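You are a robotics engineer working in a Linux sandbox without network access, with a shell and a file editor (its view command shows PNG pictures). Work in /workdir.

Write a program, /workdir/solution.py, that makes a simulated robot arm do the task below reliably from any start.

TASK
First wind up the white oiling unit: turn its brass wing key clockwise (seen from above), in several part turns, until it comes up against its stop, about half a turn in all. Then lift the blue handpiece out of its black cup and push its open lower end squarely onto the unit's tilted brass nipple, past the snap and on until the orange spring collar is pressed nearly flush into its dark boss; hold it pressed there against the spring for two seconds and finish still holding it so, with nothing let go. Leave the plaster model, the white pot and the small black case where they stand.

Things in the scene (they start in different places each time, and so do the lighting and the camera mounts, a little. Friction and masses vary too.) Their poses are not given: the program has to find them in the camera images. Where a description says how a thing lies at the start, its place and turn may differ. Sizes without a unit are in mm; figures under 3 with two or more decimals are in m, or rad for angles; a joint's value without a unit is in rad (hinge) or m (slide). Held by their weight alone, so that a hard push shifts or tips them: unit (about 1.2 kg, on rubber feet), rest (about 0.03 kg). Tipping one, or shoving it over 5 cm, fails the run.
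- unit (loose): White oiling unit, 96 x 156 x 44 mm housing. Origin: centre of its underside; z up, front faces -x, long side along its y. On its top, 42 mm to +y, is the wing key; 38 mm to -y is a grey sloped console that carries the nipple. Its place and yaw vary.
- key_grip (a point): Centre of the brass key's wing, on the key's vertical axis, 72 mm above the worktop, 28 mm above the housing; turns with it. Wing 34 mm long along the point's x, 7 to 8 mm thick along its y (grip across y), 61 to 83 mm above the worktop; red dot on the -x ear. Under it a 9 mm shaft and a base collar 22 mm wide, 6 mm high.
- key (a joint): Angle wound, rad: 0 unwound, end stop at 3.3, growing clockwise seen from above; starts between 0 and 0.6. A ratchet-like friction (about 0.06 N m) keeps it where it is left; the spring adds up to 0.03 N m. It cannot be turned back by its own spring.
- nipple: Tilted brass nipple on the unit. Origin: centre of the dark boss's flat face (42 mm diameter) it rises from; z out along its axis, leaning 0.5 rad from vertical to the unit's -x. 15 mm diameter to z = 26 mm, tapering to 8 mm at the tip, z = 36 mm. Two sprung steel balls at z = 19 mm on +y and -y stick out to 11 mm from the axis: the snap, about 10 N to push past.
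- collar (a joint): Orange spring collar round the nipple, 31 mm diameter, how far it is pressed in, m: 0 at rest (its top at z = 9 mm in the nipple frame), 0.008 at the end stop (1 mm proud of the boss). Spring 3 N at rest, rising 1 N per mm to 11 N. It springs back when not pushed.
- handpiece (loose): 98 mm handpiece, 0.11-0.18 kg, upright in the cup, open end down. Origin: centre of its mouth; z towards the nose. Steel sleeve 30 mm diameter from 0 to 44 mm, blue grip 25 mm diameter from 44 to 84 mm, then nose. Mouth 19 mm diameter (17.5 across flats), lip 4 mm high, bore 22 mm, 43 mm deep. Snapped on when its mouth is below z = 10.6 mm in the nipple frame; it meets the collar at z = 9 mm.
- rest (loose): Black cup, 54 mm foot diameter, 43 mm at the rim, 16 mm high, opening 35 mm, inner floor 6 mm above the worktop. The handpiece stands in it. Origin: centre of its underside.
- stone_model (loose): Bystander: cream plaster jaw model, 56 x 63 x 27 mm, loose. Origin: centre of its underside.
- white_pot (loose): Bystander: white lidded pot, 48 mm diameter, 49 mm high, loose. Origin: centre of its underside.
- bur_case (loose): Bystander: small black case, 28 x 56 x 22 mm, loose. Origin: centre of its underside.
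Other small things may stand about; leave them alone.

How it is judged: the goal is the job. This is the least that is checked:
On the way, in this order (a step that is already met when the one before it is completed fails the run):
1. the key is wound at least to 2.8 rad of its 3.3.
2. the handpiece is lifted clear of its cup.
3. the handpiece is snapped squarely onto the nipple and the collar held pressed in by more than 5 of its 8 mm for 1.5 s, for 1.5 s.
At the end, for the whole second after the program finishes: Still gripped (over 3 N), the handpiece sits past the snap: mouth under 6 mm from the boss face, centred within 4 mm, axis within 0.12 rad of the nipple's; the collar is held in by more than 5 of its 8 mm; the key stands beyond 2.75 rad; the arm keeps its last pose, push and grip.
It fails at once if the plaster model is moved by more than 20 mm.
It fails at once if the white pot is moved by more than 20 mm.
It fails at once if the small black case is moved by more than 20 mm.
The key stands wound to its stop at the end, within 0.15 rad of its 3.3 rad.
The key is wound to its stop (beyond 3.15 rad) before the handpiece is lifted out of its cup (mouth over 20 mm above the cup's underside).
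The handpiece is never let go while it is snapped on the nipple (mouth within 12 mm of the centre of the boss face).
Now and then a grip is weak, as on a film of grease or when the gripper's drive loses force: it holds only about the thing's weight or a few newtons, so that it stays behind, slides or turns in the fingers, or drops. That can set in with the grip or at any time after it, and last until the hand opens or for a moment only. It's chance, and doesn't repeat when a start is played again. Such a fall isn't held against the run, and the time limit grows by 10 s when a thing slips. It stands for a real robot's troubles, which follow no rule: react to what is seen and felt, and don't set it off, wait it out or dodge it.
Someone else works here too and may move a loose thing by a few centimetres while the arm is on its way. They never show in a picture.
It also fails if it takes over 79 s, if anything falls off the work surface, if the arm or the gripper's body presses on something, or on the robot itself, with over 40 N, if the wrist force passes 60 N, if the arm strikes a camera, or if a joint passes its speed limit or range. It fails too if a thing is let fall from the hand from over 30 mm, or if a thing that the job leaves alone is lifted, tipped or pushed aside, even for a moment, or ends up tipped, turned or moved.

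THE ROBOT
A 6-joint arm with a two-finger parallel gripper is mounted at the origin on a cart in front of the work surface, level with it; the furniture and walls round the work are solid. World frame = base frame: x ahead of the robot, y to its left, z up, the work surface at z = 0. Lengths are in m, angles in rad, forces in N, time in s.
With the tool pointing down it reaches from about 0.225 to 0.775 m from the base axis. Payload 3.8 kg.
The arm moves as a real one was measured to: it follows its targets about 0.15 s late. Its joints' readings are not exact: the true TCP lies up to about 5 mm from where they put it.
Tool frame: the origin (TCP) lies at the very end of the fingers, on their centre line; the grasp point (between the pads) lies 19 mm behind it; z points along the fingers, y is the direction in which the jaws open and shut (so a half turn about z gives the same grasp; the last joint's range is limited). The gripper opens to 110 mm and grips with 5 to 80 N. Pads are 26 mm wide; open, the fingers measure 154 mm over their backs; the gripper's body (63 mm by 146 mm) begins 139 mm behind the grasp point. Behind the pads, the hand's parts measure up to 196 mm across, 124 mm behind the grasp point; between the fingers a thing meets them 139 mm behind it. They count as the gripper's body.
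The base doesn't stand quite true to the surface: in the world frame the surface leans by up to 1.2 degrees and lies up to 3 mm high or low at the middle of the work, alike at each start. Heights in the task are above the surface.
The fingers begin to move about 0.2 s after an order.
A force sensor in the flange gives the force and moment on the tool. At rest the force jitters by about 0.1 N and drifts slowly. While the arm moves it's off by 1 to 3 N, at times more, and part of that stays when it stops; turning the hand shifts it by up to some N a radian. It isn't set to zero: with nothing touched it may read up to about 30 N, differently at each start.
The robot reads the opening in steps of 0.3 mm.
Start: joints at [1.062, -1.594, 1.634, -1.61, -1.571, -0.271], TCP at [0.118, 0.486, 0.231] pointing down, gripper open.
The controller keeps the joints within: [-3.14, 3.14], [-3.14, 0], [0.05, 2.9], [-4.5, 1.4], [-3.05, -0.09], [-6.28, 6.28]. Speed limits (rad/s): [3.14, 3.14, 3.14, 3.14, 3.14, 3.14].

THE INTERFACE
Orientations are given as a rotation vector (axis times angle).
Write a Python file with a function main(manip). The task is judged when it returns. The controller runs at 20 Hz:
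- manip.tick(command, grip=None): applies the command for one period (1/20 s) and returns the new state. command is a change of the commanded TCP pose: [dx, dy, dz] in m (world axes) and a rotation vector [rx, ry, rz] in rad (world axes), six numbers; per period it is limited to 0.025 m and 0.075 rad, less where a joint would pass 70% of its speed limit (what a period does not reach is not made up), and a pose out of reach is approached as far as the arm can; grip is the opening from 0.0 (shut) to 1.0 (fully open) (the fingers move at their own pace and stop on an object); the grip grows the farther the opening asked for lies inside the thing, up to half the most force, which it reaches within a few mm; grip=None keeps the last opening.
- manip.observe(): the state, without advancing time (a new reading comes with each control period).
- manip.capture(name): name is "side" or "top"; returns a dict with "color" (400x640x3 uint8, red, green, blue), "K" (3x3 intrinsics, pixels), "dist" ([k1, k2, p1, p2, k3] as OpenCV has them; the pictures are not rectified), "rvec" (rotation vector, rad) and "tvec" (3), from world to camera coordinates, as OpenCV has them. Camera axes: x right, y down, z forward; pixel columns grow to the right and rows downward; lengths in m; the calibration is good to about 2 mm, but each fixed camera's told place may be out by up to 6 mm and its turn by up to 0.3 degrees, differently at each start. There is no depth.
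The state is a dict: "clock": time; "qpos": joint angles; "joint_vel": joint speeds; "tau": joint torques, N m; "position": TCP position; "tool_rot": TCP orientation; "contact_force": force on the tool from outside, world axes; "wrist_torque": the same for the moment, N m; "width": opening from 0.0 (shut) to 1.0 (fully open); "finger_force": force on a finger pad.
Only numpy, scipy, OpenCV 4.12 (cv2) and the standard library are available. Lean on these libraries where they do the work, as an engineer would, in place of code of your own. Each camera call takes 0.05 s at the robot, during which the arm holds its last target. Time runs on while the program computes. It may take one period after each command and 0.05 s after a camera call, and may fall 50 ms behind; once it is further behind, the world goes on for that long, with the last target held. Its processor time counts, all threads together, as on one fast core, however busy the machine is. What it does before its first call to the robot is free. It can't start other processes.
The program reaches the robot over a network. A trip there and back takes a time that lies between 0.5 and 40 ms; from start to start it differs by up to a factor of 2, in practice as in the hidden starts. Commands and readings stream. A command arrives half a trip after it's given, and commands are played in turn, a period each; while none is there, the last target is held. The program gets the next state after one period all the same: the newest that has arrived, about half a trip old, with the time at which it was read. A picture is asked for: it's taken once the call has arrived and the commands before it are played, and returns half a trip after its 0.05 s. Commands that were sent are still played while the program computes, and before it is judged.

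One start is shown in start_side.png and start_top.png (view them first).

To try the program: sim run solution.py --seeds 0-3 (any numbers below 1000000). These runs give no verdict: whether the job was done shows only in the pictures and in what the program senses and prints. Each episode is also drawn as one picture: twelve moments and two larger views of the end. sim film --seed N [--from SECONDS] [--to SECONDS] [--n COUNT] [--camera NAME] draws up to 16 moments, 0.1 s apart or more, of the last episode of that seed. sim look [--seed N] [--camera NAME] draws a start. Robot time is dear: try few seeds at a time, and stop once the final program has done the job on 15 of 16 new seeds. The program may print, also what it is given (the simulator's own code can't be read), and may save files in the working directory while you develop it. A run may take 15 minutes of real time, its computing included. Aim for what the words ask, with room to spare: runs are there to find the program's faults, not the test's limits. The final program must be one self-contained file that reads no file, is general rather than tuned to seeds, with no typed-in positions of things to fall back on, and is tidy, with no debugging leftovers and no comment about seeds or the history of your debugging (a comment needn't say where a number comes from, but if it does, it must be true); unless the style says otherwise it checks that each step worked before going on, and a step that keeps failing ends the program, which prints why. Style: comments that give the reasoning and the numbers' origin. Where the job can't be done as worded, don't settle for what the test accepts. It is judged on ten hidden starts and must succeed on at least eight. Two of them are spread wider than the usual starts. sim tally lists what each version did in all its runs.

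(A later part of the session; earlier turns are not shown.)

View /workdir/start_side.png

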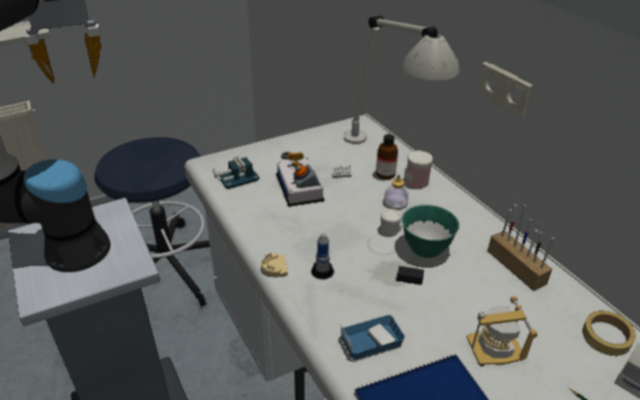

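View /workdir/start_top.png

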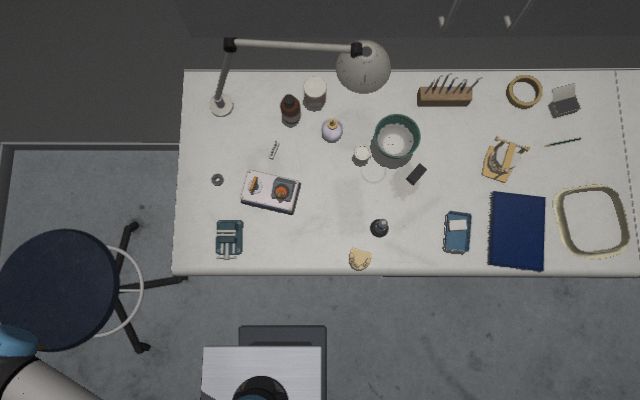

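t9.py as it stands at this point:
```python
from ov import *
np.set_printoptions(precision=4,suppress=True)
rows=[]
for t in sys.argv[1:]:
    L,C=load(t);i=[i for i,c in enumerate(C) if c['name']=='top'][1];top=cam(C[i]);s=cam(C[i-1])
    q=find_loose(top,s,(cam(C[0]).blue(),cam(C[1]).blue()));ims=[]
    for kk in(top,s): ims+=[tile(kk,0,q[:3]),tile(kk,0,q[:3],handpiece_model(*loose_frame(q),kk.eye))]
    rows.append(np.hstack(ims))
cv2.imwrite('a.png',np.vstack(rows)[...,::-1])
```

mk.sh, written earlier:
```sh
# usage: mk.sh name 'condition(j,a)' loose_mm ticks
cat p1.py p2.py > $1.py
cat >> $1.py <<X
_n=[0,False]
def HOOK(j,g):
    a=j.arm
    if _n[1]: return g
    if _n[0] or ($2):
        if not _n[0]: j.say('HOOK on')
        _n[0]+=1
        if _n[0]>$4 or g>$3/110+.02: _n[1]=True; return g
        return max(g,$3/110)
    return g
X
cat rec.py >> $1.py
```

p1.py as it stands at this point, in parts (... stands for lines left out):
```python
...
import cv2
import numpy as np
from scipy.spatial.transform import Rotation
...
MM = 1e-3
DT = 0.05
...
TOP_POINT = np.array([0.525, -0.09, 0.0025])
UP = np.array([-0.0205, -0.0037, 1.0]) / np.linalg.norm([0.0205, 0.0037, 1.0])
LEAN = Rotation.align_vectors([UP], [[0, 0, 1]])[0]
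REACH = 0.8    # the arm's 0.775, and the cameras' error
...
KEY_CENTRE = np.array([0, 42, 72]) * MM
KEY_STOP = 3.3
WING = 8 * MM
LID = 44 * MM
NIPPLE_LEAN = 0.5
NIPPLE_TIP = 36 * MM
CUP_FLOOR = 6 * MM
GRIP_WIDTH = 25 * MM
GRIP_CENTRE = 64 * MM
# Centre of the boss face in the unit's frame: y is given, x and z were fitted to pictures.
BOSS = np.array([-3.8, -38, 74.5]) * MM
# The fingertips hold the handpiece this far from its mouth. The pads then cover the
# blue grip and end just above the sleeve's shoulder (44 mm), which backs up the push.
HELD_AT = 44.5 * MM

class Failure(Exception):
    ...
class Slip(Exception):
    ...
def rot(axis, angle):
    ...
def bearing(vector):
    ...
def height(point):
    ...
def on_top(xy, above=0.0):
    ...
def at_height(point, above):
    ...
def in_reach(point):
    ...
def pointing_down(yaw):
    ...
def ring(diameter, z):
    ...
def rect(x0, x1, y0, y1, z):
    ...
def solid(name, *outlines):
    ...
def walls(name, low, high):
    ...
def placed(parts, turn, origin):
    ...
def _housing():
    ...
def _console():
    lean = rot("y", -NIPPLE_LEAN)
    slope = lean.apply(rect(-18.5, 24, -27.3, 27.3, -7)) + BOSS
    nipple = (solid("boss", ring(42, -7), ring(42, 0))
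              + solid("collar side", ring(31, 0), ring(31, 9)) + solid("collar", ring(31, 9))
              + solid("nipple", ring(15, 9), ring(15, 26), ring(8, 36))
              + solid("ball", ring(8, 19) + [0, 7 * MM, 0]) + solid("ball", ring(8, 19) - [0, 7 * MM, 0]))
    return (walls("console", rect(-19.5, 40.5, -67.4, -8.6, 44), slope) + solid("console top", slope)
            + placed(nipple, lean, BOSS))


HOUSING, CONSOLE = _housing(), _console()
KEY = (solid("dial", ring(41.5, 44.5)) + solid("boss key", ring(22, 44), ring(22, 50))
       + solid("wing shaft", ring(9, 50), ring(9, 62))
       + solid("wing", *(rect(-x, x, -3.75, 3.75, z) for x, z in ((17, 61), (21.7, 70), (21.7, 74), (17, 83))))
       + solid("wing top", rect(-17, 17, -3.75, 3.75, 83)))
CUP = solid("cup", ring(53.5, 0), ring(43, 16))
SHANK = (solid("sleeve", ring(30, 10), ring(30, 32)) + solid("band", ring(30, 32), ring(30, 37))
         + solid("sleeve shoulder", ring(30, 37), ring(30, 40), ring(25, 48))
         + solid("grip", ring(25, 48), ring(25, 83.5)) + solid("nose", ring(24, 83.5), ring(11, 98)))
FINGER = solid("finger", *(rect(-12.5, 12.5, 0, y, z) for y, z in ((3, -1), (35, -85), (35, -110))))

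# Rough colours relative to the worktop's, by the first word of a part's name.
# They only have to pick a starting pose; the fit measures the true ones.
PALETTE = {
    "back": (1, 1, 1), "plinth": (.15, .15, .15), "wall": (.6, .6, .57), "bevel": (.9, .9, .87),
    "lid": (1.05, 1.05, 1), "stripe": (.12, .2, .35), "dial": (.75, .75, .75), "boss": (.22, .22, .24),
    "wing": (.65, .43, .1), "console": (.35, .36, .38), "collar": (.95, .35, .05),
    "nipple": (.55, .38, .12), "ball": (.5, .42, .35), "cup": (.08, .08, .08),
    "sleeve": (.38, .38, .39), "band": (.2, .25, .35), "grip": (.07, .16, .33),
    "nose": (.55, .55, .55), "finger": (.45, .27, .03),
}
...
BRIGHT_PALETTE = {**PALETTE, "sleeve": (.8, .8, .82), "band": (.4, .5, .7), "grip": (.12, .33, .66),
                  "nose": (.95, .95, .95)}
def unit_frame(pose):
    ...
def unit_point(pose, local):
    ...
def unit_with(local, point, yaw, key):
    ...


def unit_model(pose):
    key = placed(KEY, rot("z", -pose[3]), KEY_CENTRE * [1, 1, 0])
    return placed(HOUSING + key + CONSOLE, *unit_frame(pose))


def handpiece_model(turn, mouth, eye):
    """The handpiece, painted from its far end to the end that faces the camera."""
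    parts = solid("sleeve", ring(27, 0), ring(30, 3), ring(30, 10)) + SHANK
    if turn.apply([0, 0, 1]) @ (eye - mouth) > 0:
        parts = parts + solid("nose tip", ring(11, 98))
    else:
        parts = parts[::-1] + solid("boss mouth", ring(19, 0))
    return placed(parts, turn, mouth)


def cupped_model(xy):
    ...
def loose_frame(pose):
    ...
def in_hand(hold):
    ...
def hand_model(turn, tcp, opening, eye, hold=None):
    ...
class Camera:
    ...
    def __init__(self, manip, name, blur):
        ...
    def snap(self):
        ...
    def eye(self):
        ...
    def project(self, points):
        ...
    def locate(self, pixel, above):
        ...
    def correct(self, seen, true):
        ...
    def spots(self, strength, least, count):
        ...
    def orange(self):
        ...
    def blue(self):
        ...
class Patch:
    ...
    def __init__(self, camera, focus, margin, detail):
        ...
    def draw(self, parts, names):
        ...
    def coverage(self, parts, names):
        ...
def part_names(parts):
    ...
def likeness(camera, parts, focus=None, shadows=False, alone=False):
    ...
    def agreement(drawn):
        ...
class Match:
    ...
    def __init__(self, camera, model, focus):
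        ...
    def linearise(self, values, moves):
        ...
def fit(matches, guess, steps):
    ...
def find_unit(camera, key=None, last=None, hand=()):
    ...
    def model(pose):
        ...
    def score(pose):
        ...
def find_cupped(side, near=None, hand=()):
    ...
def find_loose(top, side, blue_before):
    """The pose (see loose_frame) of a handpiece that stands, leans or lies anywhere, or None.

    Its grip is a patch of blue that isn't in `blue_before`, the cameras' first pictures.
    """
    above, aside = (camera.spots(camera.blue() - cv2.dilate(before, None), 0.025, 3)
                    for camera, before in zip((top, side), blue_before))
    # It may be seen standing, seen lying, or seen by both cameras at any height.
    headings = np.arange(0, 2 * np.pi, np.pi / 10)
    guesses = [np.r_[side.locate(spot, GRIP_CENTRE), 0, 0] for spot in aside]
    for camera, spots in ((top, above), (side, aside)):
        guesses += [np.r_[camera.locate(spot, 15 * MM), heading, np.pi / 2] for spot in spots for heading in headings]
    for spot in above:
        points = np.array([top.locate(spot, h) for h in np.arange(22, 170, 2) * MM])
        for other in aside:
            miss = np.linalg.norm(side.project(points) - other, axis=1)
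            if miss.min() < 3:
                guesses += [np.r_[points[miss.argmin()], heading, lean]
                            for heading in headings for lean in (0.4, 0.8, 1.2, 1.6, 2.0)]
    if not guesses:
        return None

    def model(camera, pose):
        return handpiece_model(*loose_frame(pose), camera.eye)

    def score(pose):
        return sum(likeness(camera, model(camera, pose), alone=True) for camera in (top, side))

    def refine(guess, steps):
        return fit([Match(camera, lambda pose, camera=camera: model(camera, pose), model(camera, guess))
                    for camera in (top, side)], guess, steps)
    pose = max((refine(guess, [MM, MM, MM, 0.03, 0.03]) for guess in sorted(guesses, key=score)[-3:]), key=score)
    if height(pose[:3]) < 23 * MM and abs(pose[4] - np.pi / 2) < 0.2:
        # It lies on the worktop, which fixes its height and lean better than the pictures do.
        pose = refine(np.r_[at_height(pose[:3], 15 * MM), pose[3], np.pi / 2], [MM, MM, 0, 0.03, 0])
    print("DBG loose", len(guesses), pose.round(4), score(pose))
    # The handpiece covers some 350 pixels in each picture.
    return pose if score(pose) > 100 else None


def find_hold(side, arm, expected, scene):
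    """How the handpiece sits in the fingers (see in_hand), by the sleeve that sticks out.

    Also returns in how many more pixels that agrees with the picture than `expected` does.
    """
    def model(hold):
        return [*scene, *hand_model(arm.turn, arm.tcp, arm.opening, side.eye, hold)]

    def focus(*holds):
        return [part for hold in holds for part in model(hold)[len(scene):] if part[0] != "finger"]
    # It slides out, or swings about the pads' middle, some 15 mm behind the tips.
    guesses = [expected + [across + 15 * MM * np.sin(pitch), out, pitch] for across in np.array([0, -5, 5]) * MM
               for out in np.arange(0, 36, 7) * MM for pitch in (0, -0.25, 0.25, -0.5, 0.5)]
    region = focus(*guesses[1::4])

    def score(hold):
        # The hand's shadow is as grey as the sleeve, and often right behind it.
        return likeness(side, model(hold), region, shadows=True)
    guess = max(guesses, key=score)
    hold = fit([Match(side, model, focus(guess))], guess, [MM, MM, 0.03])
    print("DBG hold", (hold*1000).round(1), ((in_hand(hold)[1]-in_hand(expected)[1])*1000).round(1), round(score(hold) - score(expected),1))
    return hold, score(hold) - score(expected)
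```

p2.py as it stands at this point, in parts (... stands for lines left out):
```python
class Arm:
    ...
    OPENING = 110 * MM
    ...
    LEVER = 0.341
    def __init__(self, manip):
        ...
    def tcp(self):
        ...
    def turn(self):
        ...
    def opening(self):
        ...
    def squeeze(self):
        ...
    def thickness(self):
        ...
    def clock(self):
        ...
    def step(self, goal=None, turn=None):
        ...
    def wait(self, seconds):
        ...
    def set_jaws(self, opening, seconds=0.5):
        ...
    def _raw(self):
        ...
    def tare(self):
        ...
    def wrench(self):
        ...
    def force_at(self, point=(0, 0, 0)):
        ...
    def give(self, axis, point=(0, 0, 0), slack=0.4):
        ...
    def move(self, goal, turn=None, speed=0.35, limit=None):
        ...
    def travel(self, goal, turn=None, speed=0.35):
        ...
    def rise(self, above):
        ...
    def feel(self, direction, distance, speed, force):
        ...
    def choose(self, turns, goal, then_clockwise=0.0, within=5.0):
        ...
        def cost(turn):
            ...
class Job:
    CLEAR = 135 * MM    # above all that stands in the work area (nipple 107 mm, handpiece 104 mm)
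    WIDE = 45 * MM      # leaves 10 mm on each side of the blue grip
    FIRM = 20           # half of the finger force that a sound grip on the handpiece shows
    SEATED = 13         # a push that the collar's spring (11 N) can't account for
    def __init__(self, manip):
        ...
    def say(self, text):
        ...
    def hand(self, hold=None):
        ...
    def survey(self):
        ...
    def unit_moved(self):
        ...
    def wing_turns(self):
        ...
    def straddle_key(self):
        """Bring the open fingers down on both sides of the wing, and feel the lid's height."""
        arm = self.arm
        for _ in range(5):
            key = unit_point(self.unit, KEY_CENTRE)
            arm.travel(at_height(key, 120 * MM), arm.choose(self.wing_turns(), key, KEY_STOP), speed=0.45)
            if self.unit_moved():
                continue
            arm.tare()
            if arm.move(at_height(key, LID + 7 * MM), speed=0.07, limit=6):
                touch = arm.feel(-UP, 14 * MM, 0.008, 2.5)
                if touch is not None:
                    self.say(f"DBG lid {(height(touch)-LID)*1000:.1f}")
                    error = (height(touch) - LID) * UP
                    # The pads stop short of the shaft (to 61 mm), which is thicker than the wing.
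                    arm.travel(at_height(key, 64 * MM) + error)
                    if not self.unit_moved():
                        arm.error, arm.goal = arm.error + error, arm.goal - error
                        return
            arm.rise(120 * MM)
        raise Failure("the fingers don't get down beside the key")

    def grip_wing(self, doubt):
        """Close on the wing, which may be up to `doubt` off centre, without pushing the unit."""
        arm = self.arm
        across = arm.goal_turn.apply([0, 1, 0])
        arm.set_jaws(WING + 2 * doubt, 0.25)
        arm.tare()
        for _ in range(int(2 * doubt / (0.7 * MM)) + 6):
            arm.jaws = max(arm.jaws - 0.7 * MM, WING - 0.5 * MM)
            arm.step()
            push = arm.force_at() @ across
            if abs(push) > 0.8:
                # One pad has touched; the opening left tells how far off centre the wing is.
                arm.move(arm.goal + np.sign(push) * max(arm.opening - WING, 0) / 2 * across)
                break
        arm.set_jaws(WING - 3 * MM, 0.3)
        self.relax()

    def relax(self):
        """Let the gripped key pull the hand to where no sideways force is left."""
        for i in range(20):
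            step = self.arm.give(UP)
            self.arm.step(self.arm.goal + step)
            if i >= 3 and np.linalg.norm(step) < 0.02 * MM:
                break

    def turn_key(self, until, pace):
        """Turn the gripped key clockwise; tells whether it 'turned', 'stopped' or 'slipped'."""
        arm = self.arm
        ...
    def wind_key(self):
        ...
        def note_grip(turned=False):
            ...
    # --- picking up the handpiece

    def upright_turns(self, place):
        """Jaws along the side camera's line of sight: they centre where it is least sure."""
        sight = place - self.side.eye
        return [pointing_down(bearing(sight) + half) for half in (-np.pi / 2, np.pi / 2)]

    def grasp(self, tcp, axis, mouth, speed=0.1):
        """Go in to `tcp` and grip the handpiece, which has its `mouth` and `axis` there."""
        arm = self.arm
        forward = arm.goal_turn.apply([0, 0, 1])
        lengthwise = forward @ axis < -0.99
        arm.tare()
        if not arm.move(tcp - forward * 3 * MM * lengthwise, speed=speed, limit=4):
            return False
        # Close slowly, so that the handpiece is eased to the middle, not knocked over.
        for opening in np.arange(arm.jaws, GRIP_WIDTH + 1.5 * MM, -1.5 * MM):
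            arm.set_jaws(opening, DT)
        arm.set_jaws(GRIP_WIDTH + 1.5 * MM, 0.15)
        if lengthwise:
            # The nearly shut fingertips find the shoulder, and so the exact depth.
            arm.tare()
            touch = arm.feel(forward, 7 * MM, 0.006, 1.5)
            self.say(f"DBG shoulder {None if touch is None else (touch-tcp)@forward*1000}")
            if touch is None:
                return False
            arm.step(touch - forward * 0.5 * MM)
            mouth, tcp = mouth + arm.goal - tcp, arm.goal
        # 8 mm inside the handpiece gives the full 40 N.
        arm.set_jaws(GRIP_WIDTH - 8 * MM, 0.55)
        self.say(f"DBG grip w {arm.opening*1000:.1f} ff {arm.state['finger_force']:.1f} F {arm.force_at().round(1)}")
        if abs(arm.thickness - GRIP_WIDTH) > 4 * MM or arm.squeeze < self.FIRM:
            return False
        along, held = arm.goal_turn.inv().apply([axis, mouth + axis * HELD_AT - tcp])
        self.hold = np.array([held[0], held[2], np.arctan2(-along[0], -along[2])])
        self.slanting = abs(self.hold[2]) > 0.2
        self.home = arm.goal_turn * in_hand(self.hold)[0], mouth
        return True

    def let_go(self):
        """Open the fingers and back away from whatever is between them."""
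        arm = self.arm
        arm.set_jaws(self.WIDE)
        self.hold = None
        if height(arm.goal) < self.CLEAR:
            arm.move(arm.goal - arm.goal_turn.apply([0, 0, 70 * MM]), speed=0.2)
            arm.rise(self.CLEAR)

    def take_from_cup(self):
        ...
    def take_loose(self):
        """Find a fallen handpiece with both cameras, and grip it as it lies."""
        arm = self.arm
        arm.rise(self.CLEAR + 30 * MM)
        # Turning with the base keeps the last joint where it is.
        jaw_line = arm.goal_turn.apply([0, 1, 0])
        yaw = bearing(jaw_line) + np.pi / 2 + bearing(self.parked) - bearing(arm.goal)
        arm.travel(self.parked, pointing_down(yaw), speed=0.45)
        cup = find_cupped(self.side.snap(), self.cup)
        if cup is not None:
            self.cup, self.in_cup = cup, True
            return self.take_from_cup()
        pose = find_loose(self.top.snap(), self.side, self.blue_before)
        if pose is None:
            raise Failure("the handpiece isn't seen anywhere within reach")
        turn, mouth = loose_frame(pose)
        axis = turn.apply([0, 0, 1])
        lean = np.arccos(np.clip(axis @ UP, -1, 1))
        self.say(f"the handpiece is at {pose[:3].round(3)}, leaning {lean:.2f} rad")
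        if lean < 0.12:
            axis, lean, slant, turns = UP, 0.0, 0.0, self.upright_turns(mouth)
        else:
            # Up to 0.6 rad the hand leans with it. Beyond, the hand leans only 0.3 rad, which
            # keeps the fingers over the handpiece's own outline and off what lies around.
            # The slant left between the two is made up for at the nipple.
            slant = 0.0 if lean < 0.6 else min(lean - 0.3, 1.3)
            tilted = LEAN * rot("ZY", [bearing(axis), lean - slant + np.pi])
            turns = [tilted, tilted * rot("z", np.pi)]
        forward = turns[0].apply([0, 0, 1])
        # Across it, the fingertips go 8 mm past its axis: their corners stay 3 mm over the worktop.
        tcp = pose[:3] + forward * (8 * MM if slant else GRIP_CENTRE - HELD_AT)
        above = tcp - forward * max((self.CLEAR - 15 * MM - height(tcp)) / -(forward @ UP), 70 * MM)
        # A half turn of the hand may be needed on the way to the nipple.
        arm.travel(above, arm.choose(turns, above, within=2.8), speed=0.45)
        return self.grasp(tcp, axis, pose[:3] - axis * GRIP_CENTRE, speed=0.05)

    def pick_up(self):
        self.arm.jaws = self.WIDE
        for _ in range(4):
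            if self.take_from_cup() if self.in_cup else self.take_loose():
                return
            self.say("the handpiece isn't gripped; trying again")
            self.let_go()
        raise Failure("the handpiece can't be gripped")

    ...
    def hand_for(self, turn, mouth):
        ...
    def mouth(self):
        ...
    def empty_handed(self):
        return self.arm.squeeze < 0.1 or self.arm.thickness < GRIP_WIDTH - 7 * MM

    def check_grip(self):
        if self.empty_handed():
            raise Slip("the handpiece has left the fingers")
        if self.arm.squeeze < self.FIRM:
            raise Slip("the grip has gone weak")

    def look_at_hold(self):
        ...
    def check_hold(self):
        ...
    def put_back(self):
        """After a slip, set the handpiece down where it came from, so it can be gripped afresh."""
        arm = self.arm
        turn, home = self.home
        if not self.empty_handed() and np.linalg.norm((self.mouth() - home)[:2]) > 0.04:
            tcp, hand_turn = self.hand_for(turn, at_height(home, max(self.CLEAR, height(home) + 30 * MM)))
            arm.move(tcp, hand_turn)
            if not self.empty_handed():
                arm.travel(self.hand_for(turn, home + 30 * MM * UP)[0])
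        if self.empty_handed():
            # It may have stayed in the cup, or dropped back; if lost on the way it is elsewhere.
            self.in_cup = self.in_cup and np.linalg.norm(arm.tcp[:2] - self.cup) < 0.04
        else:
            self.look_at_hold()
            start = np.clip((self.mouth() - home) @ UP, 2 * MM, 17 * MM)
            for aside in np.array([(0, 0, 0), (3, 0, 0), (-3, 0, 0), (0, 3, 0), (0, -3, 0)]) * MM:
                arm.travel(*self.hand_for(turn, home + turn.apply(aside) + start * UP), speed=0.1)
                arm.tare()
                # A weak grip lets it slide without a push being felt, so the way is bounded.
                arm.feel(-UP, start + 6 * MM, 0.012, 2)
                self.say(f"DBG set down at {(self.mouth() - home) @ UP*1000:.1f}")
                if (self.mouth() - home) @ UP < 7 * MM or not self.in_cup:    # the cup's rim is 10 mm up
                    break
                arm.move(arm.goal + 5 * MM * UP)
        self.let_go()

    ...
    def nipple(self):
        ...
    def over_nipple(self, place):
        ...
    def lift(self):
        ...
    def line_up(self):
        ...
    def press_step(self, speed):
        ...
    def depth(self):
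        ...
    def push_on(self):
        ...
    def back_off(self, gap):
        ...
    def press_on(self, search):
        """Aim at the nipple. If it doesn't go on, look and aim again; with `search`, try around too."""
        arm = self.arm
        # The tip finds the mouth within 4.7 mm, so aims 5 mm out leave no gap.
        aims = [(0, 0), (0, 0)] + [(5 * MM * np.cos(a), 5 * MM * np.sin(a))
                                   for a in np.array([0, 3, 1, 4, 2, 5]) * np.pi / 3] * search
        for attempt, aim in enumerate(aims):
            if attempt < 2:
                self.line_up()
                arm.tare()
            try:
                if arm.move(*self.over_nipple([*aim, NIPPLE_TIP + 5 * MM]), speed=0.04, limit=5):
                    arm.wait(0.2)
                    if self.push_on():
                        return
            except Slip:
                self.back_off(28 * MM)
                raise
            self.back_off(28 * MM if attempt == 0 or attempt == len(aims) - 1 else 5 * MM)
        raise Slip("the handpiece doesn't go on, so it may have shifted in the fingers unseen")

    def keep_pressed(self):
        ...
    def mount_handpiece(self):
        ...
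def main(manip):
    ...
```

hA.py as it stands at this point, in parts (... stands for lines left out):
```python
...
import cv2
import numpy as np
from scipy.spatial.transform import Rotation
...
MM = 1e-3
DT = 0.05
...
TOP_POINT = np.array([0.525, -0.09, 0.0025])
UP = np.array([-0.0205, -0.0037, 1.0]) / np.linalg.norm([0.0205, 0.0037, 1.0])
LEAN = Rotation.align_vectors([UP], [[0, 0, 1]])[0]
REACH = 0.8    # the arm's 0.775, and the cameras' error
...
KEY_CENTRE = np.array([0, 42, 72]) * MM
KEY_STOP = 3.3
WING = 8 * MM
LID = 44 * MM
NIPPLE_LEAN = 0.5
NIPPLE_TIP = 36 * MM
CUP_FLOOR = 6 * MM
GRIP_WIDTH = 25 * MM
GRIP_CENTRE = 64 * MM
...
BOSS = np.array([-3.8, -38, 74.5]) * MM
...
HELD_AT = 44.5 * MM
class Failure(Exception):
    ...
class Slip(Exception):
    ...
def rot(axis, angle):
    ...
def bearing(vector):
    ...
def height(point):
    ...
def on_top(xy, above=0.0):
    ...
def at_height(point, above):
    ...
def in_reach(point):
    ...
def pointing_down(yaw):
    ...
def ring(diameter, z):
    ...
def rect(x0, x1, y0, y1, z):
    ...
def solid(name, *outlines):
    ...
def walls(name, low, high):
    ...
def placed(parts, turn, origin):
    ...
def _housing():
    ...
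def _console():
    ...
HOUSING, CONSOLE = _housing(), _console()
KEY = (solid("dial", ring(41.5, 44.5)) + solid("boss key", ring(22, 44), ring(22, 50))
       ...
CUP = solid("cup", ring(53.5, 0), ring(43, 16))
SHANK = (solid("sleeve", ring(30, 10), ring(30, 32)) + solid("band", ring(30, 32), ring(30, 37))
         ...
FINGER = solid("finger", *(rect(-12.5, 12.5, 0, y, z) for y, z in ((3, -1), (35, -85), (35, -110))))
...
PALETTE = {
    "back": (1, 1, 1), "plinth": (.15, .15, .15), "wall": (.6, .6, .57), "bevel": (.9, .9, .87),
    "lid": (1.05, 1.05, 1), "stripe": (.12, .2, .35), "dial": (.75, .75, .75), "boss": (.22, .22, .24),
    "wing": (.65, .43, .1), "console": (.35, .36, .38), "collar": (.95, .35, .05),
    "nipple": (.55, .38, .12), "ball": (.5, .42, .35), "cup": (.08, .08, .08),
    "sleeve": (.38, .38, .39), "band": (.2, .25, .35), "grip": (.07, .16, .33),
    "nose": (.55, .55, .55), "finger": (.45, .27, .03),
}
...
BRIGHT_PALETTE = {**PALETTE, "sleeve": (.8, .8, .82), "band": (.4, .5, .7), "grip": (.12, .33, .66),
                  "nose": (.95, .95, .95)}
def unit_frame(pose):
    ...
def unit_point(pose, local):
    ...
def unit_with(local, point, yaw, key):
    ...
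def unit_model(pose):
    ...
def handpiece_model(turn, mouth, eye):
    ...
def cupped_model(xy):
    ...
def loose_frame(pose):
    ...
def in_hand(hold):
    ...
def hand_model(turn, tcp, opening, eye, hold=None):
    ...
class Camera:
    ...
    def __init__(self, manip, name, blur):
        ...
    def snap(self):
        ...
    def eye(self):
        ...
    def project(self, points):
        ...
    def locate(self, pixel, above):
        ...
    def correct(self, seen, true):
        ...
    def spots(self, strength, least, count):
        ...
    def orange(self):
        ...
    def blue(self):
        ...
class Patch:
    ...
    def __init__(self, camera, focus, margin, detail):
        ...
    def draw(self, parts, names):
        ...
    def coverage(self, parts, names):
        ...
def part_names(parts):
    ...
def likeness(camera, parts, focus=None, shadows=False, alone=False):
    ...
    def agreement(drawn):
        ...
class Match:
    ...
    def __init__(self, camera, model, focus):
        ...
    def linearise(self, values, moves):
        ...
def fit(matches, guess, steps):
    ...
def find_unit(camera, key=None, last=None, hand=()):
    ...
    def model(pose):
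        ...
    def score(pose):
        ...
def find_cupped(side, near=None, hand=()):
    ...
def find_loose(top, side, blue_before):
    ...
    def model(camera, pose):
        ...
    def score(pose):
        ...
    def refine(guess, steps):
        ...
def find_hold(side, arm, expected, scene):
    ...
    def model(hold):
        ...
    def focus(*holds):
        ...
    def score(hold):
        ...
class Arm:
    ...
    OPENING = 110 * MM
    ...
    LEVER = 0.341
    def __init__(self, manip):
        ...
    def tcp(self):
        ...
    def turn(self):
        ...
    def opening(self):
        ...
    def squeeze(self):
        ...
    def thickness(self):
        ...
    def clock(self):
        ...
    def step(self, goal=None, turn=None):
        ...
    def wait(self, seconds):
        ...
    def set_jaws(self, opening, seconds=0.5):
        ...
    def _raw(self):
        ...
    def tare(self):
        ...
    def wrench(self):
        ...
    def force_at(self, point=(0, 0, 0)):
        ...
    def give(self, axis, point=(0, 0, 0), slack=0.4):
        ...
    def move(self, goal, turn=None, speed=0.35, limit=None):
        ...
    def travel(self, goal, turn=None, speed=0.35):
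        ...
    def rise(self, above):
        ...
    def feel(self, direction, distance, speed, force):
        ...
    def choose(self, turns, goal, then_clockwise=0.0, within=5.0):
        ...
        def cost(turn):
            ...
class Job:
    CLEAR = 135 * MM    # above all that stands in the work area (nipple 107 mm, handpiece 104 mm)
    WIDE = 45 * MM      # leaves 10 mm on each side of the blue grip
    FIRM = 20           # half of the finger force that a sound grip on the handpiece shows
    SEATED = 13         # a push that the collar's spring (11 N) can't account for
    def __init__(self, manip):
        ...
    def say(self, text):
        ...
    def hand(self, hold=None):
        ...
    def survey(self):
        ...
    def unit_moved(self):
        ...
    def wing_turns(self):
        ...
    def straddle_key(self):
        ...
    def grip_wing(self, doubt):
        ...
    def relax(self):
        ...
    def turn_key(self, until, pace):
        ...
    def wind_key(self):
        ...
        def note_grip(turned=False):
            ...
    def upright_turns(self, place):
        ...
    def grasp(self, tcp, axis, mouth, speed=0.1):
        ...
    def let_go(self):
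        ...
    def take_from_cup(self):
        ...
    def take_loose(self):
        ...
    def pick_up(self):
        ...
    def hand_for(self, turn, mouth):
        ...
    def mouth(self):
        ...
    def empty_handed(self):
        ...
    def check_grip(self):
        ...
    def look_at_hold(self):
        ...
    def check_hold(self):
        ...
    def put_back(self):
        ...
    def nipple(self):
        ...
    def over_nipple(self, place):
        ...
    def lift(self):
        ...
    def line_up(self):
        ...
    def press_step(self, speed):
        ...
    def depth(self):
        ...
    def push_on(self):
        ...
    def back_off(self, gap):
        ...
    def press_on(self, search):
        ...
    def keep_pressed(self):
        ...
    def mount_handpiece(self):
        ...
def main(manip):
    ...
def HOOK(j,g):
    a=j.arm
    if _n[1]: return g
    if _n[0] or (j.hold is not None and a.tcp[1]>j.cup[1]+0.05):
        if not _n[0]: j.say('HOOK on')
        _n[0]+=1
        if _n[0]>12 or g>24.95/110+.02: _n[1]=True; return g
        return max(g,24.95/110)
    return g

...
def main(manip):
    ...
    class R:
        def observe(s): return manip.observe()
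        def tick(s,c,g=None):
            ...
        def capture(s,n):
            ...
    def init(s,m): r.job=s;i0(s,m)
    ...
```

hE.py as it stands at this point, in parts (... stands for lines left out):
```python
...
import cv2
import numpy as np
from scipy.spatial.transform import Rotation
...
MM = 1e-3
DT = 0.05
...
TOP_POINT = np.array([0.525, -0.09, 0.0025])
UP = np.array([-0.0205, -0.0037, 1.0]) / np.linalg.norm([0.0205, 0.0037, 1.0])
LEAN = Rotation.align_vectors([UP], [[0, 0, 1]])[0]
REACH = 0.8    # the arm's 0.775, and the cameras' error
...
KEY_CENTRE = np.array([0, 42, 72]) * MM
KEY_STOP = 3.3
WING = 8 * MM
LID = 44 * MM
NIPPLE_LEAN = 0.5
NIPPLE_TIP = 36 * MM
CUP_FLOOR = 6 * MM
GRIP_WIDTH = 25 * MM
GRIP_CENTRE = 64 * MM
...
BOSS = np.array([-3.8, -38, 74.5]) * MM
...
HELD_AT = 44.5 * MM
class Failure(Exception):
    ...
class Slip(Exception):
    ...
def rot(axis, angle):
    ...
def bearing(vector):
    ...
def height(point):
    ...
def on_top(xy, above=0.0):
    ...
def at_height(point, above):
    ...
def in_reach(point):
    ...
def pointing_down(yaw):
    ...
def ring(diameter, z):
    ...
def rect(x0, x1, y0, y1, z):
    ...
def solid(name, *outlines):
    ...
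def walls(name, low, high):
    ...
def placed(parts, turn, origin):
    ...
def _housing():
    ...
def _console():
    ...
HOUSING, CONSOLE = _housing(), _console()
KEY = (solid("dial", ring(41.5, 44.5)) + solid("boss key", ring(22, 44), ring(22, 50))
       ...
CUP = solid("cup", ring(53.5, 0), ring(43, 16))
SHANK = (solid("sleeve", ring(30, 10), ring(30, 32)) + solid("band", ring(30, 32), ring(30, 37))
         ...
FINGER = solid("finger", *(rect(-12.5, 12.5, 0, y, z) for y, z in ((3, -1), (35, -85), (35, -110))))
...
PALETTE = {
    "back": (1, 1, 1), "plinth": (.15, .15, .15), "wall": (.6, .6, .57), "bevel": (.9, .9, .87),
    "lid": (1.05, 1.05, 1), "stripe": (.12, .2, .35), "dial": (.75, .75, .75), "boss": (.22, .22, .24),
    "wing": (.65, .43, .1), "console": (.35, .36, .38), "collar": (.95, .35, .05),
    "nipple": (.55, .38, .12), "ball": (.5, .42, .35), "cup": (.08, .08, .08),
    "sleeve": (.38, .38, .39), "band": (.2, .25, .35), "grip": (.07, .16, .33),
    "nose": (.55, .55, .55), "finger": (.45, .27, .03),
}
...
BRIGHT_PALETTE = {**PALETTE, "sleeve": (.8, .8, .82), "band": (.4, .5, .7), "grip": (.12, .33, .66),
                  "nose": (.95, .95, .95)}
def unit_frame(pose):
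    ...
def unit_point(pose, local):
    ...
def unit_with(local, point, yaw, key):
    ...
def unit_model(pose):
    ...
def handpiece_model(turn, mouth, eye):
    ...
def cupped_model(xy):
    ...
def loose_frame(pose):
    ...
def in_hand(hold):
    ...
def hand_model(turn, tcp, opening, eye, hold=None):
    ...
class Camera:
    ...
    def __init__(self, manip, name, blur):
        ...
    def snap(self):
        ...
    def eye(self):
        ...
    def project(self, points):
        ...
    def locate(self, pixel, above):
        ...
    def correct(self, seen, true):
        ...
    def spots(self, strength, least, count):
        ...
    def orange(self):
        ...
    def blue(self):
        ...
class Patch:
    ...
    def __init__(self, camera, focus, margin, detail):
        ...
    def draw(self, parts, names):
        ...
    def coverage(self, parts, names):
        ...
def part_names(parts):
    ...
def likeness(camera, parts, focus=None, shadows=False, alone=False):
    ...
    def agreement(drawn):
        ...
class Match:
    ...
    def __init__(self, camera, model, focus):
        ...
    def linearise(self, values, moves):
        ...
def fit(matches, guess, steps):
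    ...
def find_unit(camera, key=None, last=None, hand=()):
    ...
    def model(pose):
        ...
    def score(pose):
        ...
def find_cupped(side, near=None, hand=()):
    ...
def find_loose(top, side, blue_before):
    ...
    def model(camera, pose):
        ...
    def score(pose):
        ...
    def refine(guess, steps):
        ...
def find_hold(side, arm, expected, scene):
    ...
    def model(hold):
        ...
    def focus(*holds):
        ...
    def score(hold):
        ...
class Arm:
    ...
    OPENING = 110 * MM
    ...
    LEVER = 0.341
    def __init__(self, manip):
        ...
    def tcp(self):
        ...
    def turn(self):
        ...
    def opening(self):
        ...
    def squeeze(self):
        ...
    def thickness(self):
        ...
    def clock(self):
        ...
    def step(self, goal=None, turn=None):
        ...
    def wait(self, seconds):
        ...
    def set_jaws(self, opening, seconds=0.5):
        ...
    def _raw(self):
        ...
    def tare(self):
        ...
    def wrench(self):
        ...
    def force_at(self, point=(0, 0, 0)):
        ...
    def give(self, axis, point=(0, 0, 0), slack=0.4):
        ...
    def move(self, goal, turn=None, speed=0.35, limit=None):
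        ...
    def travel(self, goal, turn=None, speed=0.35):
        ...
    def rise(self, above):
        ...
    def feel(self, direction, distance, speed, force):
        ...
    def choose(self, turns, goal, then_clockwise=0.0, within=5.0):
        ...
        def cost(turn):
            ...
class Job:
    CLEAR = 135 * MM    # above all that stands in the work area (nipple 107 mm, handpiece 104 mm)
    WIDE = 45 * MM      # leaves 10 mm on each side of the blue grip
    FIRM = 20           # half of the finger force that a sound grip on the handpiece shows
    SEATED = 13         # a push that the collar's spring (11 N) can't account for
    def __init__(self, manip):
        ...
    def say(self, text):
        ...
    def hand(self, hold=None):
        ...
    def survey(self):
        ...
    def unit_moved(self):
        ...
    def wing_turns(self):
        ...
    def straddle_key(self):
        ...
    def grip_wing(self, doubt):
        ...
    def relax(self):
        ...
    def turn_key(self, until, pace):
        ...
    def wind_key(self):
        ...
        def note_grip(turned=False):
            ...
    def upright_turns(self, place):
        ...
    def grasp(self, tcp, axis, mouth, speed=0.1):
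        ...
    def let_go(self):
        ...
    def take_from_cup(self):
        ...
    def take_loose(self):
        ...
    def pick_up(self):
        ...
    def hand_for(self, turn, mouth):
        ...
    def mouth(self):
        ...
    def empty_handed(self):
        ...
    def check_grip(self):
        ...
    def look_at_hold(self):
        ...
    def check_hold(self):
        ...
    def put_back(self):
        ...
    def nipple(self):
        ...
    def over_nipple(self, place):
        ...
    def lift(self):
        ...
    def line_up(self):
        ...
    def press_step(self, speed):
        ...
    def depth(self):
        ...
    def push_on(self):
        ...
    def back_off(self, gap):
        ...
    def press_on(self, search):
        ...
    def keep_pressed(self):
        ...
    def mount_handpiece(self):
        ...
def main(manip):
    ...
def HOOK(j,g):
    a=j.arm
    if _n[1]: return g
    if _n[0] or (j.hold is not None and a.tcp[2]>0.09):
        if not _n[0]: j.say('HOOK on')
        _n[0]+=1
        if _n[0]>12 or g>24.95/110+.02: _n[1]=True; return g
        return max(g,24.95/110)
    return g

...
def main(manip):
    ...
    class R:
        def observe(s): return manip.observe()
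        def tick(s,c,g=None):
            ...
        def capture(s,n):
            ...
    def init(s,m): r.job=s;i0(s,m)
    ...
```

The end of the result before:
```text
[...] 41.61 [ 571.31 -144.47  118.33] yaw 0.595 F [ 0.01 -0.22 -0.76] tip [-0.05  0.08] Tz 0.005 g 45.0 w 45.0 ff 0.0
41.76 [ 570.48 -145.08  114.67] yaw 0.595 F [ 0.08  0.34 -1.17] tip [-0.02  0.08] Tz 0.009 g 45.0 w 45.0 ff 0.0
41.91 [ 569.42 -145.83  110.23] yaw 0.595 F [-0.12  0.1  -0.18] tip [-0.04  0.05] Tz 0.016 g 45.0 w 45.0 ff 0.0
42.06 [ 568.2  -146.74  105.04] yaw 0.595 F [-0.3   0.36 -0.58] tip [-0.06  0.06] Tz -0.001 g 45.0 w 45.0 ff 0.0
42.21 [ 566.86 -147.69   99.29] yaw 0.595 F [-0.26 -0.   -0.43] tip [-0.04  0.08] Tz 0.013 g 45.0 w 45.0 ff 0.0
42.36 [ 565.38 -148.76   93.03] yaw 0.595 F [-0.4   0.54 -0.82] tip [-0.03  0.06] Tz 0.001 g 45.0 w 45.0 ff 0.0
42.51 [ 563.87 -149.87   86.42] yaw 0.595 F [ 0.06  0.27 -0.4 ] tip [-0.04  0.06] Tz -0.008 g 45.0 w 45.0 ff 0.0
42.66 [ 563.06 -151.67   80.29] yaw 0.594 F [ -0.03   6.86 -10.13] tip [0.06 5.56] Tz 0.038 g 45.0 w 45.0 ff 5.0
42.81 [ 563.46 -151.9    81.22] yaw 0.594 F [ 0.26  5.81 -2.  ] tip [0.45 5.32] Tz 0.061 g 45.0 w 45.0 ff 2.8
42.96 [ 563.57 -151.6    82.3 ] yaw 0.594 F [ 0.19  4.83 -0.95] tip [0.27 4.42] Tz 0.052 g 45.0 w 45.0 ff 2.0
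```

```bash
cd /workdir; python3 - <<'E'
s=open('p1.py').read()
s=s.replace('parts = solid("sleeve", ring(27, 0), ring(30, 3), ring(30, 10)) + SHANK','parts = solid("rim", ring(27, 0), ring(30, 4)) + solid("sleeve", ring(30, 4), ring(30, 10)) + SHANK')
s=s.replace('solid("boss mouth", ring(19, 0))','solid("sleeve bore", ring(19, 0))').replace('"nose": (.55, .55, .55), "finger"','"rim": (.3, .3, .31), "nose": (.55, .55, .55), "finger"')
i=s.index("    # It may be seen standing, seen lying");j=s.index("def find_hold(")
s=s[:i]+'''
    def model(camera, pose):
        return handpiece_model(*loose_frame(pose), camera.eye)

    def score(pose):
        turn, mouth = loose_frame(pose)
        if min(height(mouth), height(mouth + turn.apply([0, 0, 98 * MM]))) < -3 * MM:
            return -np.inf    # an end would be inside the worktop
        return sum(likeness(camera, model(camera, pose), alone=True) for camera in (top, side))

    def best(guesses, steps):
        fits = [fit([Match(camera, lambda pose, camera=camera: model(camera, pose), model(camera, guess))
                     for camera in (top, side)], guess, steps) for guess in sorted(guesses, key=score)[-3:]]
        return max(((score(pose), pose) for pose in fits), key=lambda result: result[0], default=(0, None))

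    headings = np.arange(0, 2 * np.pi, np.pi / 10)
    flat_score, flat = best([np.r_[camera.locate(spot, 15 * MM), heading, np.pi / 2]
                             for camera, spots in ((top, above), (side, aside))
                             for spot in spots for heading in headings], [MM, MM, 0, 0.03, 0])
    # Otherwise it stands, or both cameras see it propped up at some height.
    guesses = [np.r_[side.locate(spot, GRIP_CENTRE), 0, 0] for spot in aside]
    for spot in above:
        points = np.array([top.locate(spot, h) for h in np.arange(10, 170, 2) * MM])
        for other in aside:
            miss = np.linalg.norm(side.project(points) - other, axis=1)
            if miss.min() < 3 and height(points[miss.argmin()]) > 21 * MM:
                guesses += [np.r_[points[miss.argmin()], heading, lean]
                            for heading in headings for lean in (0.4, 0.8, 1.2, 1.6, 2.0)]
    raised_score, raised = best(guesses, [MM, MM, MM, 0.03, 0.03])
    print("DBG loose", len(guesses), flat_score, flat, raised_score, raised)
    # It covers some 350 pixels in each picture. Lying flat is by far the likeliest.
    if max(flat_score, raised_score) < 80:
        return None
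    return flat if flat_score > 0.8 * raised_score else raised


'''+s[j:]
open('p1.py','w').write(s)
s=open('p2.py').read()
s=s.replace("self.slanting = abs(self.hold[2]) > 0.2","self.slanting = not lengthwise")
s=s.replace('''        aims = [(0, 0), (0, 0)] + [(5 * MM * np.cos(a), 5 * MM * np.sin(a))
                                   for a in np.array([0, 3, 1, 4, 2, 5]) * np.pi / 3] * search
''','''        aims = [(0, 0), (0, 0)]
        if search:
            aims += [(5 * MM * np.cos(a), 5 * MM * np.sin(a)) for a in np.array([0, 3, 1, 4, 2, 5]) * np.pi / 3]
''')
s=s.replace('''                arm.tare()
                # A weak grip lets''','''                if self.empty_handed():
                    break
                arm.tare()
                # A weak grip lets''')
s=s.replace("slant = 0.0 if lean < 0.6 else","slant = 0.0 if lean < 0.6 else")
open('p2.py','w').write(s)
E
python3 t9.py 29729 30532
```

View /workdir/a.png

```text
DBG loose 101 191.45679 [ 0.5425 -0.1663  0.0176  0.8392  1.5708] 188.17767 [ 0.5466 -0.1636  0.0225  0.7628  1.2828]
DBG loose 101 214.36346 [ 0.3801 -0.4728  0.0131  4.4158  1.5708] 139.53561 [ 0.3732 -0.4779  0.0154  0.6906  1.6133]
```

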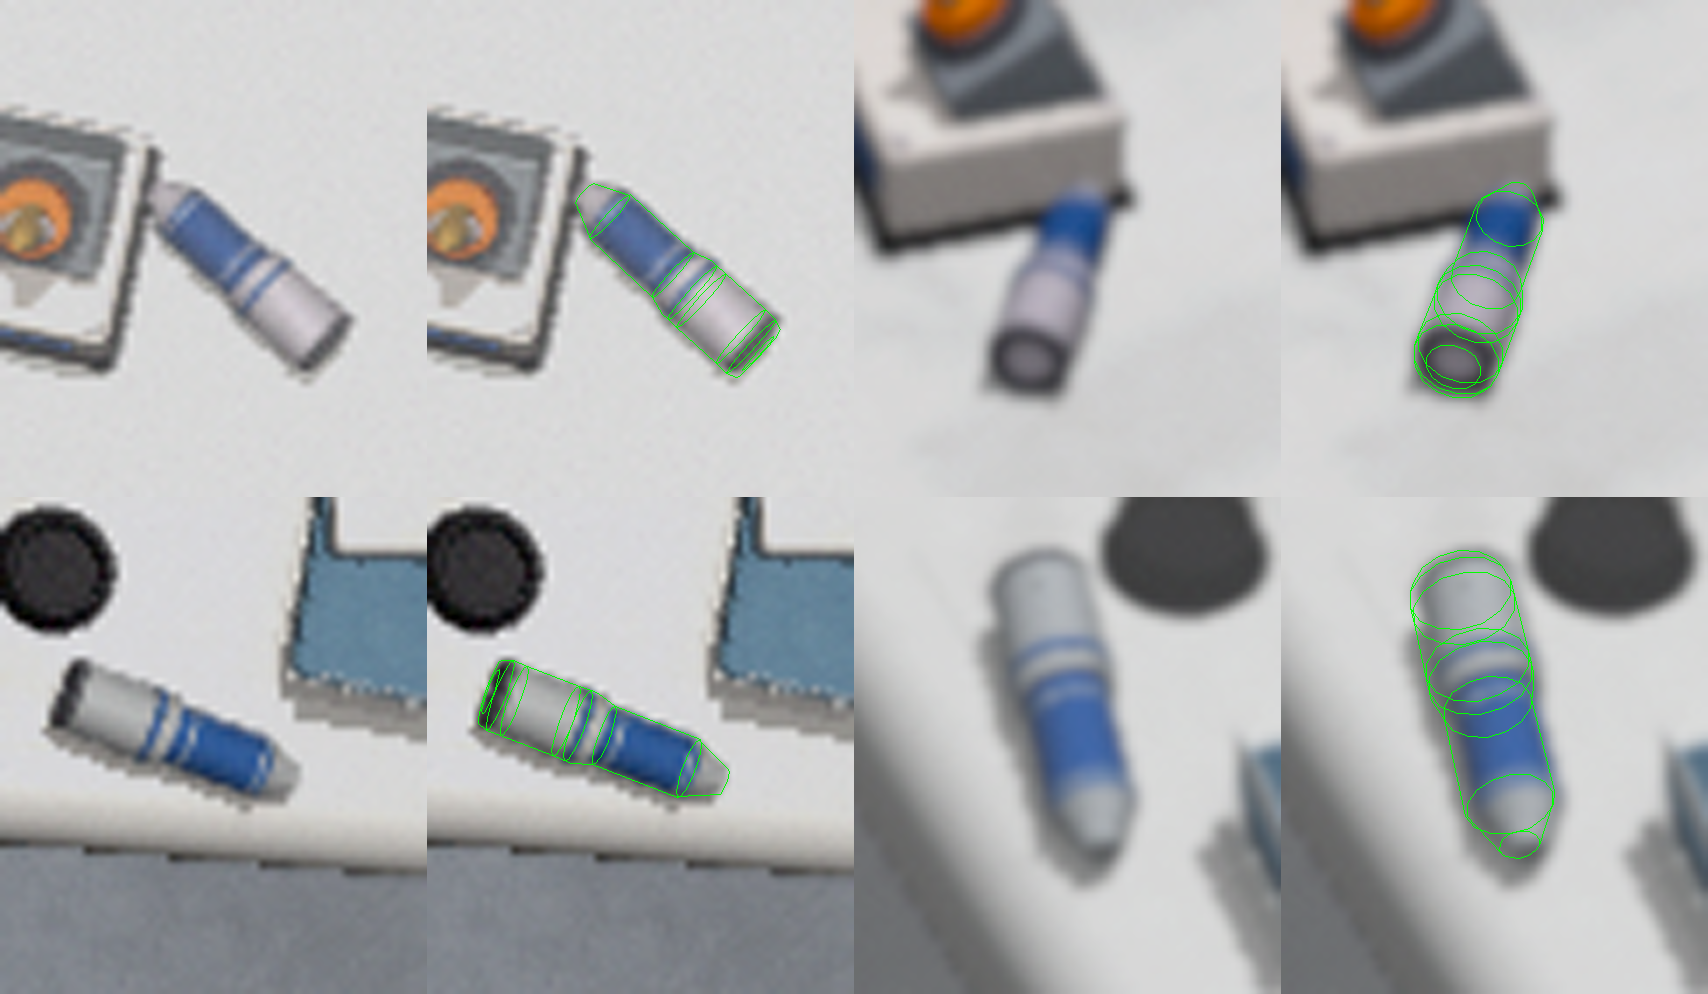

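```bash
cd /workdir; python3 - <<'E'
s=open('p1.py').read()
s=s.replace('''def handpiece_model(''','''def room_for_fingers(pose, turn, tcp, opening):
    """The least gap between the unit at `pose` and fingers that come straight in to `tcp`."""
    back = np.arange(0, 111, 10)
    edges = np.array([(x, side * (opening / MM / 2 + y), -z) for z, thick in zip(back, np.minimum(3 + 0.38 * back, 35))
                      for x in (-13, 0, 13) for y in (0, thick) for side in (-1, 1)]) * MM
    frame, origin = unit_frame(pose)
    points = frame.inv().apply(tcp + turn.apply(edges) - origin) / MM
    # Boxes round the housing, the console with its nipple, and the key: centre in plan, half sizes, top.
    boxes = [((0, 0), (48, 78), 44), ((10, -38), (31, 30), 85), ((-14, -38), (16, 16), 108), ((0, 42), (22, 22), 83)]
    return MM * min(np.c_[np.abs(points[:, :2] - centre) - half, points[:, 2] - top].max(1).min()
                    for centre, half, top in boxes)


def handpiece_model(''')
s=s.replace("GRIP_WIDTH = 25 * MM\n","SLEEVE_WIDTH = 30 * MM\nGRIP_WIDTH = 25 * MM\n").replace("return camera.K[0, 0] * 30 * MM","XX")
open('p1.py','w').write(s)
s=open('p2.py').read()
i=s.index("        if lean < 0.12:");j=s.index("    def pick_up(")
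s=s[:i]+'''        self.unit_moved()
        if lean < 0.12:
            axis, turns = UP, self.upright_turns(mouth)
            mouth = pose[:3] - GRIP_CENTRE * UP
            tcp, width = mouth + HELD_AT * UP, GRIP_WIDTH
        else:
            turn, tcp, width = self.plan_grip(axis, mouth, lean)
            turns = [turn, turn * rot("z", np.pi)]
        back = -turns[0].apply([0, 0, 1])
        above = tcp + back * max((self.CLEAR - 15 * MM - height(tcp)) / (back @ UP), 70 * MM)
        arm.jaws = width + self.NARROW
        # A half turn of the hand may be needed on the way to the nipple.
        arm.travel(above, arm.choose(turns, above, within=2.8), speed=0.45)
        return self.grasp(tcp, axis, mouth, width, speed=0.05)

    def plan_grip(self, axis, mouth, lean):
        """The hand's turn, the TCP and the width there, for a handpiece that leans or lies."""
        def leaning(angle):
            return LEAN * rot("ZY", [bearing(axis), angle + np.pi])
        if lean < 0.6:
            return leaning(lean), mouth + axis * HELD_AT, GRIP_WIDTH
        # It is gripped across, from nearly above, which keeps the fingers over its own outline
        # and off what lies around. The tips go 8 mm past its axis: 3 mm is left under their
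        # corners. The blue grip comes first, the sleeve if the unit is in the way there.
        plans = [(turn, mouth + axis * along + turn.apply([0, 0, 8 * MM]), width)
                 for along, width in ((60 * MM, GRIP_WIDTH), (28 * MM, SLEEVE_WIDTH))
                 for turn in (leaning(max(0.3, lean - 1.3)), leaning(max(0.0, lean - 1.6)))]
        rooms = [min(room_for_fingers(self.unit, turn, tcp, width + self.NARROW), 5 * MM)
                 for turn, tcp, width in plans]
        print("DBG rooms", np.round(rooms, 4))
        if max(rooms) < -3 * MM:
            raise Failure("the handpiece lies too close along the unit for the fingers to get round it")
        return plans[int(np.argmax(rooms))]

'''+s[j:]
s=s.replace("def grasp(self, tcp, axis, mouth, speed=0.1):","def grasp(self, tcp, axis, mouth, width=GRIP_WIDTH, speed=0.1):")
i=s.index("    def grasp(");j=s.index("    def let_go(")
s=s[:i]+s[i:j].replace("GRIP_WIDTH +","width +").replace("GRIP_WIDTH -","width -").replace("- GRIP_WIDTH","- width").replace("which has its `mouth` and `axis` there","which is `width` thick there and has this `mouth` and `axis`")+s[j:]
s=s.replace('''    FIRM = 20 ''','''    NARROW = 12 * MM    # room in the jaws for a fallen handpiece, which may have things close by
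    FIRM = 20 ''')
s=s.replace("        arm.set_jaws(self.WIDE)\n        self.hold = None","        arm.set_jaws(self.WIDE if self.in_cup else SLEEVE_WIDTH + self.NARROW - 4 * MM)\n        self.hold = None")
s=s.replace("            self.cup, self.in_cup = cup, True\n","            self.cup, self.in_cup, arm.jaws = cup, True, self.WIDE\n")
open('p2.py','w').write(s)
E
grep -n "XX\|pixels_across" p1.py; sh mk.sh hA 'j.hold is not None and a.tcp[1]>j.cup[1]+0.05' 24.95 8
sh mk.sh hE 'j.hold is not None and a.tcp[2]>0.09' 24.95 8
(sim run hA.py --seeds 6; sim run hE.py --seeds 9) | grep -vE "DBG (cupped|lid)|part turn|felt"
```

```text
seed 6: stopped at 49.83 s: the arm or the gripper's body pressed on something with over 40 N (arm wrist2 on bench_lamp_c1) (49.83 s, 2.48 s of it while the program computed)
  peaks (forces smoothed over 0.04 s; joint_speed as a share of its limit): {'wrist_N': 17.36, 'joint_speed': 0.34}
  printed:
    log 29729
      0.0 s  unit at [ 0.5513 -0.0541 -0.1815  0.4611], handpiece at [ 0.4892 -0.4116]
      3.2 s  DBG unit seen [  0.4   0.6 -11.5   0. ]
      7.0 s  DBG unit seen [ 0.1  0.8 -4.7  0. ]
     25.6 s  DBG cup shift 0.6
     28.9 s  DBG shoulder 0.9121284805177362
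     29.5 s  DBG grip w 22.0 ff 40.0 F [ 0.2 -0.2 -1.2]
    DBG hold [  0.6  -2.5 -16.2] [-0.2  0.  -2.6] 2.8
     30.2 s  the handpiece is lifted
     31.8 s  HOOK on
     33.5 s  the handpiece has left the fingers
    DBG loose 101 207.05405 [ 0.54281265 -0.16620223  0.01764803  0.83668619  1.57079633] 185.13318 [ 0.54653913 -0.16406327  0.02340078  0.75927799  1.26269568]
     36.9 s  the handpiece is at [ 0.543 -0.166  0.018], leaning 1.57 rad
     36.9 s  DBG unit seen [-0.7 -0.  -2.4  0. ]
    DBG rooms [-0.0052  0.005   0.005   0.005 ]
     46.7 s  DBG grip w 21.7 ff 40.0 F [-0.  -0.   0.2]
     47.4 s  the handpiece is lifted
seed 6 drawn, picture: /workdir/pics/film_45_6.png
1 run
seed 9: stopped at 79.00 s: out of time (79.0 s, 6.69 s of it while the program computed)
  peaks (forces smoothed over 0.04 s; joint_speed as a share of its limit): {'wrist_N': 15.67, 'joint_speed': 0.28}; upsets: ['unit was moved 22 mm at 2.9 s']
  printed:
    log 30532
      0.0 s  unit at [ 0.4759 -0.0972 -0.3444  0.3873], handpiece at [ 0.4486 -0.4096]
      3.5 s  DBG unit seen [-18.5 -10.4   8.1   0. ]
      3.5 s  the unit has moved to [ 0.4574 -0.1075 -0.3363  0.3873]
      4.4 s  DBG unit seen [ 0.2 -0.1 -2.5  0. ]
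      8.2 s  DBG unit seen [ 0.2 -0.  -1.1  0. ]
     26.5 s  DBG cup shift 0.8
     29.8 s  DBG shoulder 0.7606584410817212
     30.4 s  DBG grip w 22.0 ff 40.0 F [ 0.2  0.1 -1. ]
    DBG hold [  2.5  -4.9 -81.3] [-1.1  0.  -5. ] -7.8
     31.2 s  the handpiece is lifted
     31.9 s  HOOK on
     32.2 s  the grip has gone weak
    DBG hold [  3.    2.2 -71.2] [-0.1  0.   2. ] -30.2
     36.2 s  the handpiece isn't gripped; trying again
    DBG loose 101 291.83746 [ 0.39921671 -0.48510515  0.01364062  4.00650674  1.57079633] 265.3212 [ 0.3997585  -0.48432745  0.00583947  4.005639    1.70026605]
     41.7 s  the handpiece is at [ 0.399 -0.485  0.014], leaning 1.57 rad
     41.7 s  DBG unit seen [-0.4 -0.1  0.1  0. ]
    DBG rooms [0.005 0.005 0.005 0.005]
     51.6 s  the handpiece isn't gripped; trying again
    DBG loose 101 295.85077 [ 0.39844746 -0.48405164  0.01347582  3.97457402  1.57079633] 263.7835 [ 0.39990545 -0.48420123  0.00555136  4.00600128  1.70568649]
     58.2 s  the handpiece is at [ 0.398 -0.484  0.013], leaning 1.57 rad
     58.2 s  DBG unit seen [-0.4 -0.1 -0.1  0. ]
    DBG rooms [0.005 0.005 0.005 0.005]
     68.1 s  the handpiece isn't gripped; trying again
    DBG loose 101 289.1328 [ 0.39906606 -0.48500021  0.01364062  4.00092073  1.57079633] 265.42593 [ 0.39974366 -0.48428974  0.00545078  4.00412275  1.71645132]
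     74.7 s  the handpiece is at [ 0.399 -0.485  0.014], leaning 1.57 rad
     74.7 s  DBG unit seen [-0.4 -0.1  0.1  0. ]
    DBG rooms [0.005 0.005 0.005 0.005]
seed 9 drawn, picture: /workdir/pics/film_46_9.png
1 run
```

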